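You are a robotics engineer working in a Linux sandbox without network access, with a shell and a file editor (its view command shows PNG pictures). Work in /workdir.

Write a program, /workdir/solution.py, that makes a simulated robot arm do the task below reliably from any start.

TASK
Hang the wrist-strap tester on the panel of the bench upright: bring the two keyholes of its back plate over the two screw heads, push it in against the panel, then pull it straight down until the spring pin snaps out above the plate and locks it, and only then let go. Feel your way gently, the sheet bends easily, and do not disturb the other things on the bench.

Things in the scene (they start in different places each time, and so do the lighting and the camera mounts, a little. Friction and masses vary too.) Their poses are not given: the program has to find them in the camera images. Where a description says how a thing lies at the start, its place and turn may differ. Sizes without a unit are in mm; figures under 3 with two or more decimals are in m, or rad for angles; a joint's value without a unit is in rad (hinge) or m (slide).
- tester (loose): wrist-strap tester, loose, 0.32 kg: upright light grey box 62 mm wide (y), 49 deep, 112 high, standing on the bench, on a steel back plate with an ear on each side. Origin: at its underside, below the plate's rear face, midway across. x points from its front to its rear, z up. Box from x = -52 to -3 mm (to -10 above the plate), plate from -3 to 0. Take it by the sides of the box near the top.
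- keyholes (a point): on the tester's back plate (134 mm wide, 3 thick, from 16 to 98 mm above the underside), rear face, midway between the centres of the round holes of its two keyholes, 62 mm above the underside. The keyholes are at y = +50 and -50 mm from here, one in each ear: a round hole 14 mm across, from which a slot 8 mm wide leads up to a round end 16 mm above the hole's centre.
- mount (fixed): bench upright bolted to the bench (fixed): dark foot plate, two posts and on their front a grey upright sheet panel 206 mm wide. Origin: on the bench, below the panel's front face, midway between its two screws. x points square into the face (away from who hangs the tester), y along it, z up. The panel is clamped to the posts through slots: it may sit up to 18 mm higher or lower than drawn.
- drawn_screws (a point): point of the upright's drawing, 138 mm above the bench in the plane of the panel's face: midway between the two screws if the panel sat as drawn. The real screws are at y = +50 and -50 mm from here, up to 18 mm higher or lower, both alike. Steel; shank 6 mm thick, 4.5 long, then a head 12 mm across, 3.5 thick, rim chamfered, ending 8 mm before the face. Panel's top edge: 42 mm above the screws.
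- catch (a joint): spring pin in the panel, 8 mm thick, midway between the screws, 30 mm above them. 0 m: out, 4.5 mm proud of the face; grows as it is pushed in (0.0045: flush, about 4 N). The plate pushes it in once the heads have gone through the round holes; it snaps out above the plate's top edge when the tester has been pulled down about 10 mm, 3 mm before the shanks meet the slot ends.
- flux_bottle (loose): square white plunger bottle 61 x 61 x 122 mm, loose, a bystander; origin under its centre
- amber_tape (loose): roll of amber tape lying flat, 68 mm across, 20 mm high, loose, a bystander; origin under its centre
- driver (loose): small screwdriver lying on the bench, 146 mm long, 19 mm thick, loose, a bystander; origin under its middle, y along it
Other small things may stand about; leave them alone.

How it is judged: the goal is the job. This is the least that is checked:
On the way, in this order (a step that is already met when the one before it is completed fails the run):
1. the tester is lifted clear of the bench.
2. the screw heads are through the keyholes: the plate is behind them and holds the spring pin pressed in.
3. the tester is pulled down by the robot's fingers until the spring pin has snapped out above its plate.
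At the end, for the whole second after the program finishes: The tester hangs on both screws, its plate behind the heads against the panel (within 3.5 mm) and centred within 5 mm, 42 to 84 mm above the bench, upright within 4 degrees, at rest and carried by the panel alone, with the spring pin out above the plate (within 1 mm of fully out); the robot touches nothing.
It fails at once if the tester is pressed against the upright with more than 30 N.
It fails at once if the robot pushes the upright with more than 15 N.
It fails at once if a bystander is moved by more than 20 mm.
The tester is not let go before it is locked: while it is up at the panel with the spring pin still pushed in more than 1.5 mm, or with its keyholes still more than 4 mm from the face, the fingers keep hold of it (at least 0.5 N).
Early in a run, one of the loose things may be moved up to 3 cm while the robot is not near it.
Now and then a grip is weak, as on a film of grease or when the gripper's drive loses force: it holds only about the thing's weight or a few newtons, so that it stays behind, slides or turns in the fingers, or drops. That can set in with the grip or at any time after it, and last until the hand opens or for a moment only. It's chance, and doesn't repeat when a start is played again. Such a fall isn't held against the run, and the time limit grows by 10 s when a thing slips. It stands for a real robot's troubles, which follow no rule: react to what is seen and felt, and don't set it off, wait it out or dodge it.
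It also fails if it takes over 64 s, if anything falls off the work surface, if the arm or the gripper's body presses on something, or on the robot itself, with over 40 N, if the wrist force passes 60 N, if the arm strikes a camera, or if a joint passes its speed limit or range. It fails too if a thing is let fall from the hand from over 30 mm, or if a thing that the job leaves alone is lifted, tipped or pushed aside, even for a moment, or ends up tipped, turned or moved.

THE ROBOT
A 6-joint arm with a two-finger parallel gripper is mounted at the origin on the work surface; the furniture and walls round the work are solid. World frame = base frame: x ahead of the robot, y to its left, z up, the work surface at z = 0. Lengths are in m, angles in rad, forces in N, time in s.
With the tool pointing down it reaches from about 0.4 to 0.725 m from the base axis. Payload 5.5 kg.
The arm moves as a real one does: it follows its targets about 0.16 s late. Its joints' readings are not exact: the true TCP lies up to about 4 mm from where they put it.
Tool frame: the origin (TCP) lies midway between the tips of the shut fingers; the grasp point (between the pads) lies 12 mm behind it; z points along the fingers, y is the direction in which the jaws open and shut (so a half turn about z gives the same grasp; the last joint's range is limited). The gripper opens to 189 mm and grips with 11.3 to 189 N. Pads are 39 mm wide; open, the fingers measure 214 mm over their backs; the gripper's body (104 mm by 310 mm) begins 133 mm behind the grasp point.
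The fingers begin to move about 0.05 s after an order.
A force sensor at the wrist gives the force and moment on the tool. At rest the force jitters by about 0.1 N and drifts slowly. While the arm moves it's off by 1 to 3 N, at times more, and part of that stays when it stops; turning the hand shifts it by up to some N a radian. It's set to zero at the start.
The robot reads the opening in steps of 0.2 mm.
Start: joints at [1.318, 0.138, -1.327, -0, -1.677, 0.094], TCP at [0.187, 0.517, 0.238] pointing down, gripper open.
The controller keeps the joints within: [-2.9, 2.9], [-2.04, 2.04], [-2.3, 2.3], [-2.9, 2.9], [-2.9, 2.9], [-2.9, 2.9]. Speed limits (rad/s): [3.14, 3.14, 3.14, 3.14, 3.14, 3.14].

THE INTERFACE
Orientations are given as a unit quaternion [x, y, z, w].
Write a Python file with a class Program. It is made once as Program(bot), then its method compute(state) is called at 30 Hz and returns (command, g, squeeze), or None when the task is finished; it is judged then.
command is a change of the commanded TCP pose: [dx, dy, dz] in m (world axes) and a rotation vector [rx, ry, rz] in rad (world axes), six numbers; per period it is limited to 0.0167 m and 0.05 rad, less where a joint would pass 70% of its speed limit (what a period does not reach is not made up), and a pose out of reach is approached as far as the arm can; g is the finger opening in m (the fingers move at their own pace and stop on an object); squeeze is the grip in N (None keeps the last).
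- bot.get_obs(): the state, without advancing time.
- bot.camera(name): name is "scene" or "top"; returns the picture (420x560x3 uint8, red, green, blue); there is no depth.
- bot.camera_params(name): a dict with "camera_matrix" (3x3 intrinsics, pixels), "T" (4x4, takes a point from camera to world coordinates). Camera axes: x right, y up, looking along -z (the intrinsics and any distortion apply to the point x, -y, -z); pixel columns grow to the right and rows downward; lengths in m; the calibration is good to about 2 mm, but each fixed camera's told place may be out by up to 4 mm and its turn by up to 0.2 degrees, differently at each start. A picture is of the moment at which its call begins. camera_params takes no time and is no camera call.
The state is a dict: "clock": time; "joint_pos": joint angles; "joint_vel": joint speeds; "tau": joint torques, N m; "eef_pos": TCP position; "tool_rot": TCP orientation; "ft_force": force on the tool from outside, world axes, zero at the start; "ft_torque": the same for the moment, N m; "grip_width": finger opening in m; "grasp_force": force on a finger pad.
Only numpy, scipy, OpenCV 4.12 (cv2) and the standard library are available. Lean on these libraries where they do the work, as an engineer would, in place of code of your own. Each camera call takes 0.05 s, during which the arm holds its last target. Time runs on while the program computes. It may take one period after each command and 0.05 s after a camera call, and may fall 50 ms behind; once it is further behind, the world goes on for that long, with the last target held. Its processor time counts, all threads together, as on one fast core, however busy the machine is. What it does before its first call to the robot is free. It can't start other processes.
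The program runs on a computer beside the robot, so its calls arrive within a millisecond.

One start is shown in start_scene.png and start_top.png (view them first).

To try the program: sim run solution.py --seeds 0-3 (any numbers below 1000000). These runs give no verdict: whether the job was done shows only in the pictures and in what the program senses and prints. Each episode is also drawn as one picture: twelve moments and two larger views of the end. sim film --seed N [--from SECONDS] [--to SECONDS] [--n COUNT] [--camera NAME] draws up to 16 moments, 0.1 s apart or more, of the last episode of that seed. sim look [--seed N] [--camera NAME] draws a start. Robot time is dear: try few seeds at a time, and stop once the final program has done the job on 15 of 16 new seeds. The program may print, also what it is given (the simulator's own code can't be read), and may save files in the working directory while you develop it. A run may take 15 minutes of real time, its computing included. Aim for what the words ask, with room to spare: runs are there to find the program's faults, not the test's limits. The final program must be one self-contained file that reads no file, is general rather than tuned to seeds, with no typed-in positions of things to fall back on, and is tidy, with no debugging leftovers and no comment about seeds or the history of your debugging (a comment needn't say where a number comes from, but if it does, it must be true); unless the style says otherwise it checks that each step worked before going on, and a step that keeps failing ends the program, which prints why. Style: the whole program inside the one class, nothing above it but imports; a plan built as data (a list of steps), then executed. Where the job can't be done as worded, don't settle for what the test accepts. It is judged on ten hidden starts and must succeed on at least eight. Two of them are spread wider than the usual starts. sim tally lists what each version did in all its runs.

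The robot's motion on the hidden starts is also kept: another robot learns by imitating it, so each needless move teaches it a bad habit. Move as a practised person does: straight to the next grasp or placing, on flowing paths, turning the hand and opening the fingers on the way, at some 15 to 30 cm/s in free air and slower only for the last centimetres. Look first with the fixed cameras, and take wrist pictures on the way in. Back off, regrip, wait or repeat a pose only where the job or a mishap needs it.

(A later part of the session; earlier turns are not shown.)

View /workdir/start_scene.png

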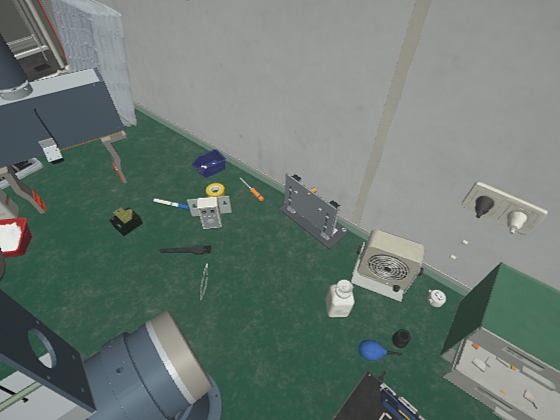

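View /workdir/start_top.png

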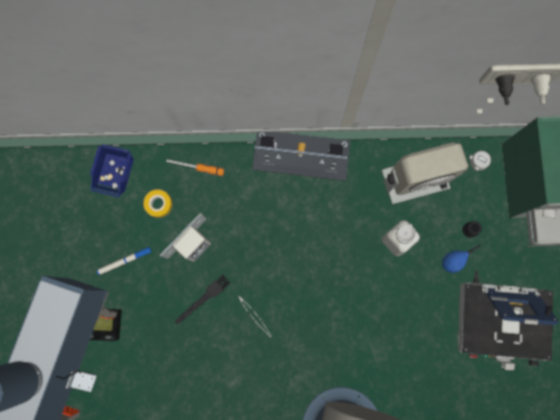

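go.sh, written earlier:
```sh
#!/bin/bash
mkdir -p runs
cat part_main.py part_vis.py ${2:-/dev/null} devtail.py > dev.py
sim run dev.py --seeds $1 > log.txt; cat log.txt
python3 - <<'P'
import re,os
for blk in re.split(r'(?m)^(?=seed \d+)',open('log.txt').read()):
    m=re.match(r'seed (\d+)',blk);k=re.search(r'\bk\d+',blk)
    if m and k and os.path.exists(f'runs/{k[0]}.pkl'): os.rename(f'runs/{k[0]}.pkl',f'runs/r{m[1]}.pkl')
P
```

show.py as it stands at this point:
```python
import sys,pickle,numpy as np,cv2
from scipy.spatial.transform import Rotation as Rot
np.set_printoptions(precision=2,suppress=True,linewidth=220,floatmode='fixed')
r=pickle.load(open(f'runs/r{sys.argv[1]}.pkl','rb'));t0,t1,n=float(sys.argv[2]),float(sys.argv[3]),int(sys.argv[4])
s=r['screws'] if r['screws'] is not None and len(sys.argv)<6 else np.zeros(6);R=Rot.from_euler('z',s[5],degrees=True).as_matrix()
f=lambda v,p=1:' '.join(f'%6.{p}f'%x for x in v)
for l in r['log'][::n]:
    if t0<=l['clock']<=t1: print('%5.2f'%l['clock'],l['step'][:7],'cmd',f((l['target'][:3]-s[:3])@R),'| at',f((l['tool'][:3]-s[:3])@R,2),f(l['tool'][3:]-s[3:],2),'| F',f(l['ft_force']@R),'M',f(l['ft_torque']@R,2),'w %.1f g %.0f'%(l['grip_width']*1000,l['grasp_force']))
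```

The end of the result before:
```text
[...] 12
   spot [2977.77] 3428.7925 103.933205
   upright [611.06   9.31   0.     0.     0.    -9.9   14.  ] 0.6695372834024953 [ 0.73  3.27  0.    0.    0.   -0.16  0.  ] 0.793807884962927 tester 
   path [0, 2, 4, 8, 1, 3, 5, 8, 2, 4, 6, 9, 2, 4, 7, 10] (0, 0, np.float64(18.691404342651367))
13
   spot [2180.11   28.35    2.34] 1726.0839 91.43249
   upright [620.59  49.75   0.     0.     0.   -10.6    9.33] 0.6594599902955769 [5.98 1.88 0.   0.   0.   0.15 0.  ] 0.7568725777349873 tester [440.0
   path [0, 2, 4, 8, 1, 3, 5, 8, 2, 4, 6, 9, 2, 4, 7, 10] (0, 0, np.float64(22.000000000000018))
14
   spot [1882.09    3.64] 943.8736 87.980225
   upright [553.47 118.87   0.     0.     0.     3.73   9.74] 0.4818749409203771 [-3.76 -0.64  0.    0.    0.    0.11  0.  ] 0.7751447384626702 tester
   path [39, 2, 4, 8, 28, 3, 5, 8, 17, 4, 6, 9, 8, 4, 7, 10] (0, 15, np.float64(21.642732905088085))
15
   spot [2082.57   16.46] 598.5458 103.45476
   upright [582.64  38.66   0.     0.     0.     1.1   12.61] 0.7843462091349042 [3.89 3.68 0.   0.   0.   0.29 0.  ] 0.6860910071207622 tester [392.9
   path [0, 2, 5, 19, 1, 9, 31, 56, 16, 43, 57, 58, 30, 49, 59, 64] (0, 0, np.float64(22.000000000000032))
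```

```bash
cd /workdir; sed -i "/print('   spot'/d" part_vis.py; ./go.sh 1-4 | grep -v '   find'
```

```text
seed 1: ran (13.67 s, 0.1 s of it while the program computed)
  peaks (forces smoothed over 0.04 s; joint_speed as a share of its limit): {'wrist_N': 14.24, 'joint_speed': 0.38}
  printed:
       upright [570.86 105.71   0.     0.     0.    -4.18  -8.29] 0.8341068984827092 [-4.38  4.47  0.    0.    0.   -0.12  0.  ] 0.8619654142550573 tester [467.46 -56.51  62.     0.     0.    31.79] [-3.95  4.96  0.    0.    0.    0.03]
    k3293181
       track [ 1.53 -4.97  0.    0.    0.   -3.05] 0.3145330534385933 227.7519627768434
       track [0.15 0.19 0.   0.   0.   0.03] 0.8818696036932366 155.07934988264176
       path [0, 3, 5, 8, 1, 3, 6, 9, 2, 4, 6, 9, 3, 5, 7, 10] (0, 0, np.float64(19.186840057373047))
       in hand [-1.56  4.43 -0.   -0.07 -0.28  0.27] 0.9949358781835367 [-38.89 -76.58 -18.47]
           [-1.7   4.25 -0.    0.    0.    0.19] [ 32.53   1.35 -23.59   0.     0.     0.19]
       in hand [-0.96  1.07 -0.    0.14 -0.33 -0.03] 0.9915870809330373 [-21.69  -1.37   1.78]
           [-1.45  0.75 -0.    0.    0.   -0.05] [ 31.03   1.99 -23.59   0.     0.     0.14]
       at panel [ 0.1   1.17 -0.84  0.12 -0.69  0.  ] 0.9909393298594659 [ -1.34  -0.34 -13.  ]
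       down 13.223784332320662 [-10.13   0.18   9.55] short -0.8400766552231147
       final [ 0.16  2.17 -3.99  0.    0.    0.  ] 0.9772199172258578
    Giving up at 12.3 s in step 'let go': tester not hanging after release.
seed 2: stopped at 12.26 s: the force at the wrist passed 60 N (12.26 s, 0.12 s of it while the program computed)
  peaks (forces smoothed over 0.04 s; joint_speed as a share of its limit): {'wrist_N': 61.69, 'joint_speed': 0.23}
  printed:
       upright [597.76 138.66   0.     0.     0.    -1.71  -0.62] 0.7694987865981899 [ 6.34 -2.14  0.    0.    0.   -0.1   0.  ] 0.8216263790978292 tester [469.   245.68  62.     0.     0.   -13.51] [ 6.45 -1.16  0.    0.    0.    0.3 ]
       track [ 5.88  4.85  0.    0.    0.   -0.06] 0.6232053096813631 224.23774874999563
       track [0.11 0.17 0.   0.   0.   0.11] 0.9912738199880479 155.91093515958684
    k3138367
       path [0, 2, 4, 8, 1, 3, 5, 8, 2, 4, 6, 9, 2, 4, 7, 10] (0, 0, np.float64(21.99999999999998))
       in hand [0.69 6.28 0.01 0.06 0.02 0.33] 0.9888699173667475 [-75.78  65.65 -29.64]
           [0.64 6.14 0.01 0.   0.   0.19] [ 29.45   5.97 -23.54   0.     0.     0.19]
       in hand [ 2.27  0.32  0.01  0.02 -0.65  0.22] 0.994413009804196 [-22.11   0.64   1.64]
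           [ 1.6  -0.16  0.01  0.    0.    0.17] [ 31.05   5.86 -23.54   0.     0.     0.36]
    10.6 s, step 'pull down': tester did not slide down; going back to 'line up'.
seed 3: ran (13.68 s, 0.05 s of it while the program computed)
  peaks (forces smoothed over 0.04 s; joint_speed as a share of its limit): {'wrist_N': 13.83, 'joint_speed': 0.24}
  printed:
       upright [550.91 127.     0.     0.     0.    -1.61  16.08] 0.731053512199817 [-0.25 -3.17  0.    0.    0.   -0.04  0.  ] 0.7981349693264139 tester [422.87 -92.49  62.     0.     0.     7.91] [ 0.35 -3.39  0.    0.    0.   -0.2 ]
    k3293197
       track [-0.68 -6.03  0.    0.    0.   -3.86] 0.36948674148950933 224.5534610191987
       track [-0.07  0.22  0.    0.    0.    0.24] 0.9964583421650389 156.34651914317172
       path [0, 2, 4, 8, 1, 3, 5, 8, 2, 4, 6, 9, 2, 4, 7, 10] (0, 0, np.float64(22.00000000000001))
       in hand [-1.03  0.42 -0.   -0.01 -0.46  0.15] 0.9969547546349417 [-45.91 -73.67 -27.7 ]
           [-1.57  0.03 -0.01  0.    0.    0.05] [ 31.49   1.77 -23.52   0.     0.     0.05]
       in hand [-0.35  0.79 -0.    0.01 -0.53  0.21] 0.9912706046604298 [-22.21  -0.65   0.8 ]
           [-0.9   0.32 -0.    0.    0.    0.16] [ 30.58   2.07 -23.52   0.     0.     0.21]
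       at panel [ 0.05  1.54 -0.82  0.17 -1.03  0.  ] 0.9955163160870198 [ -1.66  -0.14 -12.31]
       down 12.458892475954485 [-9.48  0.63  7.63] short -0.13657666252584022
       final [ 0.07  2.65 -3.52  0.    0.    0.  ] 0.9771868966169656
    Giving up at 12.3 s in step 'let go': tester not hanging after release.
seed 4: ran (40.49 s, 0.06 s of it while the program computed)
  peaks (forces smoothed over 0.04 s; joint_speed as a share of its limit): {'wrist_N': 29.71, 'joint_speed': 0.44}
  printed:
       upright [614.03  91.33   0.     0.     0.    10.92  -5.45] 0.837483115799644 [-0.62  3.43  0.    0.    0.   -0.27  0.  ] 0.7032269172789518 tester [435.68 -57.8   62.     0.     0.    62.58] [-0.58  4.49  0.    0.    0.   -0.13]
    k3307923
       track [ 4.5 -1.8  0.   0.   0.  -0.1] 0.550365782182098 227.02549491489341
       track [-0.41  0.27  0.    0.    0.    0.1 ] 0.9648832701112642 153.75528543997905
       path [0, 2, 4, 8, 1, 3, 5, 8, 2, 4, 6, 9, 2, 4, 7, 10] (0, 0, np.float64(21.999999999999865))
       in hand [-2.89  3.09 -0.01 -0.06 -0.13  0.5 ] 0.6358916437917153 [-83.41 -49.45 -18.9 ]
    5.7 s, step 'carry': tester slipped; going back to 'reach'.
       path [0, 2, 4, 8, 1, 3, 5, 8, 2, 4, 6, 9, 2, 4, 7, 10] (0, 0, np.float64(44.471292898053974))
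       track [ 0.01  0.    0.    0.    0.   -0.  ] 0.9663221249214035 211.64414714399373
       track [ 0.05  0.    0.    0.    0.   -0.02] 0.9666792604916021 157.97291051063857
       path [0, 2, 4, 8, 1, 3, 5, 8, 2, 4, 6, 9, 2, 4, 7, 10] (0, 0, np.float64(21.999999999999837))
       in hand [-3.69  2.75 -0.01 -0.08  0.31  0.56] 0.5938026567742882 [-84.27 -46.4  -18.96]
    14.4 s, step 'carry': tester slipped; going back to 'reach'.
       path [0, 2, 4, 8, 1, 3, 5, 8, 2, 4, 6, 9, 2, 4, 7, 10] (0, 0, np.float64(44.98610923447786))
       track [-0.    0.01  0.    0.    0.    0.  ] 0.9651821533009592 211.68699816919315
       track [ 0.18 -0.08  0.    0.    0.   -0.21] 0.9663598337174683 157.6435468762089
       path [0, 2, 4, 8, 1, 3, 5, 8, 2, 4, 6, 9, 2, 4, 7, 10] (0, 0, np.float64(21.999999999999893))
       in hand [-2.88  3.35 -0.01 -0.06  0.9   0.62] 0.5877239333054494 [-86.02 -46.62 -19.15]
    23.1 s, step 'carry': tester slipped; going back to 'reach'.
       path [0, 2, 4, 8, 1, 3, 5, 8, 2, 4, 6, 9, 2, 4, 7, 10] (0, 0, np.float64(45.98676183798772))
       track [ 0.02 -0.01  0.    0.    0.   -0.01] 0.9667803887561099 211.70956049803942
       track [ 0.1  -0.06  0.    0.    0.   -0.15] 0.9674469049606775 157.66971776094698
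       path [0, 2, 4, 8, 1, 3, 5, 8, 2, 4, 6, 9, 2, 4, 7, 10] (0, 0, np.float64(21.99999999999989))
       in hand [-3.5   2.69 -0.01 -0.02  0.05  0.44] 0.775755563950109 [-87.15 -46.19 -19.21]
           [-3.47  2.64 -0.01  0.    0.    0.35] [ 29.56   2.81 -23.55   0.     0.     0.35]
       in hand [-0.86  0.23 -0.   -0.09 -0.73  0.1 ] 0.9932471581226737 [-22.55   0.13   1.91]
           [-1.51 -0.19 -0.01  0.    0.   -0.05] [ 28.04   2.91 -23.55   0.     0.     0.31]
       at panel [-0.11  0.56 -0.84 -0.08 -0.4   0.  ] 0.9935831692651328 [ -0.87  -0.3  -12.97]
       down 13.138691708403456 [-9.86  0.04  9.99] short -0.8137926299992841
       final [-0.11  0.58 -2.87  0.    0.    0.  ] 0.9890085891672967
    The tester hangs locked after 39.1 s.
seed 1 drawn, picture: /workdir/pics/film_24_1.png
seed 2 drawn, picture: /workdir/pics/film_24_2.png
seed 3 drawn, picture: /workdir/pics/film_24_3.png
seed 4 drawn, picture: /workdir/pics/film_24_4.png
4 run
```

```bash
cd /workdir; grep find log.txt | head -14; python3 show.py 1 4.3 13 3; cat > fits.py <<'E'
import sys,pickle,numpy as np,cv2
r=pickle.load(open(f'runs/r{sys.argv[1]}.pkl','rb'));a=int(sys.argv[2]);ims=[]
for t,im,res in r['fits'][a:a+8]:
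    im=cv2.resize(im.clip(0,255).astype(np.uint8),(250,800),interpolation=cv2.INTER_CUBIC);cv2.putText(im,'%.2f %.2f'%(t,res[1]),(5,20),0,.7,(255,255,0),2);ims.append(im)
cv2.imwrite('z.png',np.hstack(ims)[...,::-1])
E
python3 fits.py 1 5
```

View /workdir/z.png

View /workdir/pics/film_24_2.png

```text
       find [467.46 -56.51  62.     0.     0.    31.79] 0.9948806693710476
       find [463.5  -51.55  62.     0.     0.    31.82] 0.9815588811573385
       find [490.3  -66.36  62.     0.     0.    31.78] 0.9915491365380217
       find [469.   245.68  62.     0.     0.   -13.51] 0.9916541182045701
       find [475.45 244.53  62.     0.     0.   -13.21] 0.9913782367787665
       find [483.78 255.87  62.     0.     0.   -13.74] 0.9929543444369981
       find [422.87 -92.49  62.     0.     0.     7.91] 0.9965636754636381
       find [423.22 -95.88  62.     0.     0.     7.71] 0.981224777859814
       find [ 443.7  -100.8    62.      0.      0.      7.92] 0.9959498645836872
       find [435.68 -57.8   62.     0.     0.    62.58] 0.9663997283925573
       find [435.1  -53.31  62.     0.     0.    62.45] 0.9895592085520487
       find [453.61 -66.53  62.     0.     0.    62.42] 0.9657434183606715
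       find [450.62 -64.75  62.     0.     0.    62.9 ] 0.9662509181845006
       find [447.66 -64.29  62.     0.     0.    63.2 ] 0.9648410271486225
 4.30 grip cmd  -96.7 -194.5  -44.7 | at -96.46 -194.53 -44.16  -0.02  -0.05  35.97 | F  -12.0   14.4    7.8 M   1.91   1.36  -0.02 w 61.7 g 61
 4.40 grip cmd  -96.7 -194.5  -44.7 | at -96.32 -194.64 -44.13  -0.04  -0.06  35.97 | F   -1.3   -0.8    1.8 M   0.01   0.12   0.00 w 61.7 g 70
 4.50 carry cmd  -96.7 -194.5  -41.5 | at -96.32 -194.64 -44.13  -0.04  -0.06  35.97 | F   -1.1   -0.4    2.1 M   0.01   0.12   0.01 w 61.7 g 70
 4.60 carry cmd  -96.7 -194.5  -33.0 | at -96.32 -194.64 -44.13  -0.04  -0.06  35.97 | F   -1.0   -0.5    1.6 M   0.01   0.11   0.00 w 61.7 g 70
 4.70 carry cmd  -96.7 -194.5  -21.8 | at -99.95 -194.66 -43.43   0.23   0.31  35.97 | F   -2.2   -0.9   -7.0 M  -0.02   0.23   0.01 w 61.7 g 70
 4.80 carry cmd  -96.7 -194.5  -11.6 | at -100.76 -194.66 -35.00   0.31   0.42  35.97 | F   -1.3   -0.2   -4.2 M   0.00   0.06  -0.00 w 61.7 g 70
 4.90 carry cmd  -96.1 -191.7   -5.5 | at -98.82 -194.65 -22.73   0.17   0.23  35.97 | F   -1.1   -0.3   -2.3 M   0.00  -0.02   0.01 w 61.7 g 70
 5.00 carry cmd  -94.3 -183.4   -4.7 | at -97.42 -194.36 -12.56   0.07   0.09  35.80 | F   -1.6   -2.4   -1.2 M  -0.22   0.03   0.01 w 61.7 g 70
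 5.10 carry cmd  -91.5 -170.0   -4.7 | at -95.84 -190.04  -7.14   0.02   0.02  34.81 | F   -1.3   -1.5   -3.0 M  -0.22   0.06   0.01 w 61.7 g 70
 5.20 carry cmd  -87.9 -152.4   -4.7 | at -93.39 -180.75  -4.26  -0.07  -0.12  33.09 | F   -2.0   -1.9   -2.8 M  -0.21   0.12   0.00 w 61.7 g 70
 5.30 carry cmd  -83.5 -131.6   -4.5 | at -89.98 -166.82  -2.82  -0.11  -0.23  30.56 | F   -1.6   -2.3   -2.5 M  -0.19   0.08   0.00 w 61.7 g 70
 5.40 carry cmd  -78.7 -108.7   -2.5 | at -86.15 -148.95  -2.48  -0.09  -0.25  27.32 | F   -2.0   -2.1   -3.9 M  -0.15   0.10   0.00 w 61.7 g 70
 5.50 carry cmd  -73.8  -85.1    1.4 | at -81.65 -128.11  -1.54  -0.06  -0.26  23.54 | F   -1.7   -1.6   -3.6 M  -0.09   0.08  -0.01 w 61.7 g 70
 5.60 carry cmd  -69.0  -62.1    6.5 | at -76.90 -105.50   0.93  -0.03  -0.26  19.44 | F   -1.7    0.1   -4.2 M  -0.03   0.06   0.00 w 61.7 g 70
 5.70 carry cmd  -62.8  -33.3   14.4 | at -72.01 -82.36   4.97  -0.00  -0.26  15.26 | F   -1.9   -0.4   -4.2 M   0.02   0.05  -0.01 w 61.7 g 70
 5.85 carry cmd  -59.0  -17.1   19.5 | at -65.84 -52.31  11.94   0.04  -0.25   9.82 | F   -2.5   -1.4   -4.1 M  -0.17   0.15  -0.01 w 61.7 g 70
 5.95 carry cmd  -56.3   -7.1   22.6 | at -61.41 -32.85  17.48   0.07  -0.26   6.14 | F   -2.3    1.6   -3.4 M   0.24  -0.00  -0.02 w 61.7 g 70
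 6.05 carry cmd  -54.8   -2.0   23.6 | at -57.93 -18.14  21.91   0.09  -0.27   3.26 | F   -1.3    1.2   -2.1 M   0.25   0.02  -0.01 w 61.7 g 70
 6.15 carry cmd  -54.5   -1.2   23.6 | at -55.58  -8.72  24.54   0.10  -0.27   1.30 | F   -1.6    1.7   -2.8 M   0.23   0.01  -0.02 w 61.7 g 70
 6.25 carry cmd  -54.5   -1.2   23.6 | at -54.43  -4.08  25.41   0.10  -0.25   0.29 | F   -1.9    1.2   -2.5 M   0.14   0.02  -0.02 w 61.7 g 70
 6.40 line up cmd  -53.1   -1.3   23.6 | at -54.33  -1.95  24.87   0.06  -0.14  -0.15 | F   -2.3    0.1   -3.2 M   0.02   0.05  -0.01 w 61.7 g 70
 6.50 line up cmd  -50.0   -1.5   23.6 | at -53.87  -1.51  24.51   0.04  -0.09  -0.19 | F   -2.4   -0.7   -3.3 M  -0.06   0.09  -0.02 w 61.7 g 70
 6.60 line up cmd  -46.4   -1.7   23.6 | at -52.13  -0.81  24.27   0.03  -0.06  -0.19 | F   -2.3    0.0   -3.5 M  -0.01   0.10  -0.01 w 61.7 g 70
 6.70 line up cmd  -43.8   -1.9   23.6 | at -49.43   0.13  24.11   0.03  -0.05  -0.15 | F   -2.6   -0.3   -3.0 M   0.05   0.06  -0.01 w 61.7 g 70
 6.80 line up cmd  -43.0   -1.9   23.6 | at -46.44   0.12  24.00   0.02  -0.04  -0.07 | F   -2.0    0.3   -3.8 M   0.03   0.00  -0.01 w 61.7 g 70
 6.90 line up cmd  -43.0   -1.9   23.6 | at -44.36  -0.36  23.95   0.02  -0.04  -0.08 | F   -1.8   -0.0   -3.4 M   0.01  -0.03  -0.01 w 61.7 g 70
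 7.00 line up cmd  -43.0   -1.9   23.6 | at -43.52  -0.84  23.96   0.02  -0.04  -0.10 | F   -1.9    0.0   -3.2 M  -0.00   0.02  -0.01 w 61.7 g 70
 7.10 line up cmd  -43.0   -1.9   23.6 | at -43.22  -1.19  23.99   0.02  -0.04  -0.12 | F   -2.0   -0.2   -3.3 M   0.00   0.04  -0.01 w 61.7 g 70
 7.20 line up cmd  -43.0   -1.9   23.6 | at -43.11  -1.39  24.00   0.02  -0.04  -0.14 | F   -2.2   -0.2   -3.1 M   0.00   0.05  -0.02 w 61.7 g 70
 7.30 push in cmd  -42.5   -1.9   23.6 | at -43.06  -1.51  24.00   0.02  -0.04  -0.14 | F   -2.2   -0.2   -3.4 M  -0.00   0.04  -0.01 w 61.7 g 70
 7.40 push in cmd  -41.7   -1.9   23.6 | at -42.83  -1.55  24.01   0.02  -0.04  -0.15 | F   -2.1   -0.1   -3.2 M   0.01   0.07  -0.01 w 61.7 g 70
 7.50 push in cmd  -41.0   -1.9   23.6 | at -42.21  -1.56  24.00   0.02  -0.05  -0.15 | F   -2.3    0.0   -2.9 M   0.01   0.05  -0.01 w 61.7 g 70
 7.60 push in cmd  -40.2   -1.9   23.6 | at -41.43  -1.55  23.98   0.03  -0.05  -0.15 | F   -2.2    0.1   -3.2 M   0.00   0.05  -0.01 w 61.7 g 70
 7.70 push in cmd  -39.4   -1.9   23.6 | at -40.85  -1.61  23.98   0.02  -0.03  -0.15 | F   -2.6   -0.2   -3.1 M   0.03   0.19  -0.04 w 61.7 g 70
 7.80 push in cmd  -38.7   -1.9   23.6 | at -40.18  -1.68  23.95   0.01  -0.02  -0.15 | F   -2.5   -1.1   -2.7 M  -0.30   0.10  -0.06 w 61.7 g 70
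 7.90 push in cmd  -37.9   -1.9   23.6 | at -39.43  -1.72  23.93   0.01  -0.02  -0.15 | F   -2.5   -1.7   -3.1 M  -0.52   0.16  -0.07 w 61.7 g 70
 8.00 push in cmd  -37.2   -1.9   23.6 | at -38.68  -1.74  23.92   0.01  -0.01  -0.16 | F   -2.6   -2.1   -2.8 M  -0.69   0.20  -0.09 w 61.7 g 70
 8.10 push in cmd  -36.5   -1.9   23.6 | at -37.92  -1.75  23.92   0.01  -0.02  -0.16 | F   -2.8   -2.8   -2.9 M  -0.87   0.24  -0.10 w 61.7 g 70
 8.20 push in cmd  -35.7   -1.9   23.6 | at -37.17  -1.75  23.93   0.01  -0.02  -0.16 | F   -2.6   -2.8   -3.3 M  -1.01   0.27  -0.10 w 61.7 g 70
 8.30 push in cmd  -35.1   -2.0   23.6 | at -36.56  -1.75  23.91   0.01  -0.00  -0.15 | F   -4.4   -2.8   -2.6 M  -0.90   0.67  -0.09 w 61.7 g 70
 8.40 push in cmd  -34.5   -2.2   23.6 | at -35.87  -1.75  23.90   0.01  -0.01  -0.14 | F   -4.2   -2.6   -2.7 M  -0.83   0.74  -0.09 w 61.7 g 70
 8.50 push in cmd  -34.0   -2.3   23.6 | at -35.21  -1.78  23.92   0.01  -0.01  -0.13 | F   -4.3   -1.3   -3.1 M  -0.43   0.80  -0.05 w 61.7 g 70
 8.60 push in cmd  -33.5   -2.3   23.6 | at -34.58  -1.80  23.92   0.02  -0.02  -0.12 | F   -5.1   -0.2   -3.8 M  -0.14   0.86  -0.02 w 61.7 g 70
 8.70 push in cmd  -33.0   -2.3   23.6 | at -34.00  -1.81  23.92   0.02  -0.03  -0.12 | F   -5.3   -0.1   -3.7 M  -0.04   0.95  -0.02 w 61.7 g 70
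 8.80 push in cmd  -32.6   -2.3   23.6 | at -33.45  -1.80  23.92   0.02  -0.03  -0.13 | F   -5.6    0.1   -4.1 M   0.03   1.03  -0.01 w 61.7 g 70
 8.90 push in cmd  -32.2   -2.3   23.6 | at -33.09  -1.84  23.92   0.02  -0.02  -0.14 | F   -6.7    0.8   -2.9 M   0.27   1.43  -0.05 w 61.7 g 70
 9.00 push in cmd  -32.0   -2.2   23.6 | at -33.03  -1.94  23.89   0.00   0.02  -0.15 | F   -9.1    1.1   -2.3 M   0.36   2.14  -0.20 w 61.7 g 70
 9.10 pull do cmd  -32.1   -2.2   23.1 | at -33.01  -2.01  23.84  -0.01   0.05  -0.16 | F  -10.6    1.3   -1.9 M   0.34   2.49  -0.28 w 61.7 g 70
 9.20 pull do cmd  -32.9   -2.2   20.7 | at -33.00  -2.05  23.76  -0.01   0.07  -0.16 | F  -10.3    0.7   -1.5 M   0.13   2.42  -0.30 w 61.7 g 70
 9.30 pull do cmd  -33.8   -2.2   17.9 | at -33.02  -2.10  23.59  -0.02   0.08  -0.17 | F   -8.8    0.4   -1.5 M   0.06   2.01  -0.22 w 61.7 g 70
 9.40 pull do cmd  -34.0   -2.2   16.4 | at -32.99  -2.13  23.34  -0.03   0.10  -0.18 | F   -9.8   -0.2   -1.5 M  -0.12   2.28  -0.29 w 61.7 g 70
 9.50 pull do cmd  -34.2   -2.2   15.3 | at -32.78  -2.05  23.07  -0.02   0.09  -0.31 | F  -14.7   -0.1    1.1 M  -0.21   3.87  -0.67 w 61.7 g 70
 9.60 pull do cmd  -34.4   -2.2   14.2 | at -32.74  -2.04  21.93  -0.02   0.09  -0.37 | F  -13.9   -0.1   -0.3 M  -0.19   3.55  -0.55 w 61.7 g 70
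 9.70 pull do cmd  -34.6   -2.2   13.1 | at -32.68  -2.02  20.80  -0.02   0.08  -0.43 | F  -12.7   -0.2   -0.4 M  -0.16   3.16  -0.47 w 61.7 g 70
 9.80 pull do cmd  -34.7   -2.2   12.0 | at -32.62  -2.00  19.73  -0.02   0.08  -0.50 | F  -11.8   -0.3   -0.5 M  -0.13   2.81  -0.39 w 61.7 g 70
 9.90 pull do cmd  -34.8   -2.2   10.9 | at -32.56  -2.00  18.70  -0.02   0.07  -0.57 | F  -10.6   -2.0    0.2 M  -0.64   2.43  -0.36 w 61.7 g 70
10.00 pull do cmd  -34.8   -2.2    9.8 | at -32.49  -2.01  17.70  -0.02   0.06  -0.64 | F   -8.9   -3.7   -0.7 M  -1.24   2.01  -0.32 w 61.7 g 70
10.10 pull do cmd  -34.7   -2.2    8.7 | at -32.42  -1.97  16.54  -0.02   0.06  -0.71 | F   -8.6   -2.8   -2.1 M  -0.95   1.92  -0.27 w 61.7 g 70
10.20 pull do cmd  -34.6   -2.2    8.0 | at -32.37  -1.91  15.39  -0.01   0.05  -0.75 | F   -9.5   -0.2   -1.3 M  -0.05   2.26  -0.22 w 61.7 g 70
10.30 pull do cmd  -34.6   -2.2    7.5 | at -32.37  -1.90  14.28  -0.01   0.06  -0.77 | F   -9.1   -0.2   -3.5 M   0.01   2.18   0.00 w 61.7 g 70
10.40 pull do cmd  -34.6   -2.2    7.0 | at -32.37  -1.90  13.73  -0.01   0.05  -0.78 | F  -10.2    0.1   -1.1 M   0.01   2.44   0.13 w 61.7 g 70
10.50 pull do cmd  -34.6   -2.2    6.5 | at -32.37  -1.90  13.21  -0.01   0.05  -0.78 | F  -10.5   -0.1   -1.0 M   0.01   2.49   0.16 w 61.7 g 70
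10.60 pull do cmd  -34.6   -2.2    6.0 | at -32.37  -1.90  12.70  -0.01   0.05  -0.78 | F  -10.2   -0.2   -1.1 M   0.01   2.50   0.15 w 61.7 g 70
10.70 pull do cmd  -34.7   -2.2    5.5 | at -32.37  -1.90  12.20  -0.01   0.05  -0.78 | F  -10.4   -0.1   -0.9 M   0.01   2.48   0.16 w 61.7 g 70
10.80 pull do cmd  -34.7   -2.2    5.0 | at -32.38  -1.90  11.69  -0.01   0.06  -0.78 | F  -10.5   -0.1   -1.2 M   0.01   2.46   0.15 w 61.7 g 70
10.90 pull do cmd  -34.7   -2.2    4.5 | at -32.38  -1.90  11.20  -0.01   0.06  -0.78 | F  -10.1   -0.1   -1.0 M   0.02   2.43   0.14 w 61.7 g 70
11.00 pull do cmd  -34.7   -2.2    4.1 | at -32.38  -1.90  10.73  -0.01   0.06  -0.78 | F  -10.9   -0.3    1.7 M  -0.01   2.57   0.16 w 61.7 g 70
11.15 let go cmd  -32.7   -1.9    9.9 | at -32.38  -1.91  10.53  -0.01   0.05  -0.78 | F  -13.0    0.0    9.2 M  -0.03   3.12   0.17 w 61.7 g 70
11.25 let go cmd  -32.4   -1.9   10.6 | at -32.37  -1.91  10.53  -0.01   0.05  -0.78 | F  -13.0    0.0    9.2 M  -0.04   3.12   0.17 w 61.7 g 70
11.35 let go cmd  -32.4   -1.9   10.6 | at -32.39  -1.91  10.53  -0.01   0.05  -0.78 | F   -9.6    0.9    6.9 M   0.26   2.18   0.18 w 61.7 g 70
11.45 let go cmd  -32.5   -1.9   11.0 | at -32.17  -1.86  10.67  -0.00   0.03  -0.78 | F   -1.8    0.5    0.1 M   0.07   0.00  -0.01 w 75.5 g 0
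11.55 let go cmd  -34.1   -1.9   16.3 | at -32.06  -1.82  10.78  -0.00   0.02  -0.78 | F   -1.9    0.0   -0.0 M  -0.00   0.04  -0.01 w 83.0 g 0
11.65 let go cmd  -37.4   -1.9   26.9 | at -32.89  -2.14  11.83  -0.04   0.12  -0.78 | F   -1.6   -0.2   -2.1 M   0.02  -0.02  -0.02 w 83.8 g 0
11.75 let go cmd  -41.6   -1.9   40.7 | at -35.23  -3.01  18.13  -0.07   0.20  -0.78 | F   -1.6    0.1   -1.6 M   0.03  -0.02  -0.00 w 84.0 g 0
11.85 let go cmd  -46.0   -1.9   55.0 | at -38.28  -3.23  29.83  -0.05   0.14  -0.87 | F   -2.2   -0.4   -0.1 M  -0.00  -0.03  -0.02 w 84.0 g 0
11.95 let go cmd  -49.7   -1.9   67.0 | at -42.19  -2.79  43.87  -0.02   0.07  -0.86 | F   -1.8   -0.3    0.6 M   0.01   0.01  -0.01 w 84.0 g 0
12.05 let go cmd  -51.9   -1.9   74.2 | at -46.19  -2.29  57.44   0.00   0.02  -0.83 | F   -1.9   -0.1    0.8 M   0.02   0.04  -0.01 w 84.0 g 0
12.15 let go cmd  -52.4   -1.9   75.6 | at -49.40  -1.92  67.97   0.01  -0.01  -0.80 | F   -2.5    0.1    1.0 M   0.02   0.07  -0.01 w 84.0 g 0
12.25 let go cmd  -52.4   -1.9   75.6 | at -51.23  -1.70  73.62   0.02  -0.02  -0.78 | F   -2.4    0.3    1.2 M   0.01   0.06  -0.01 w 84.0 g 0
```

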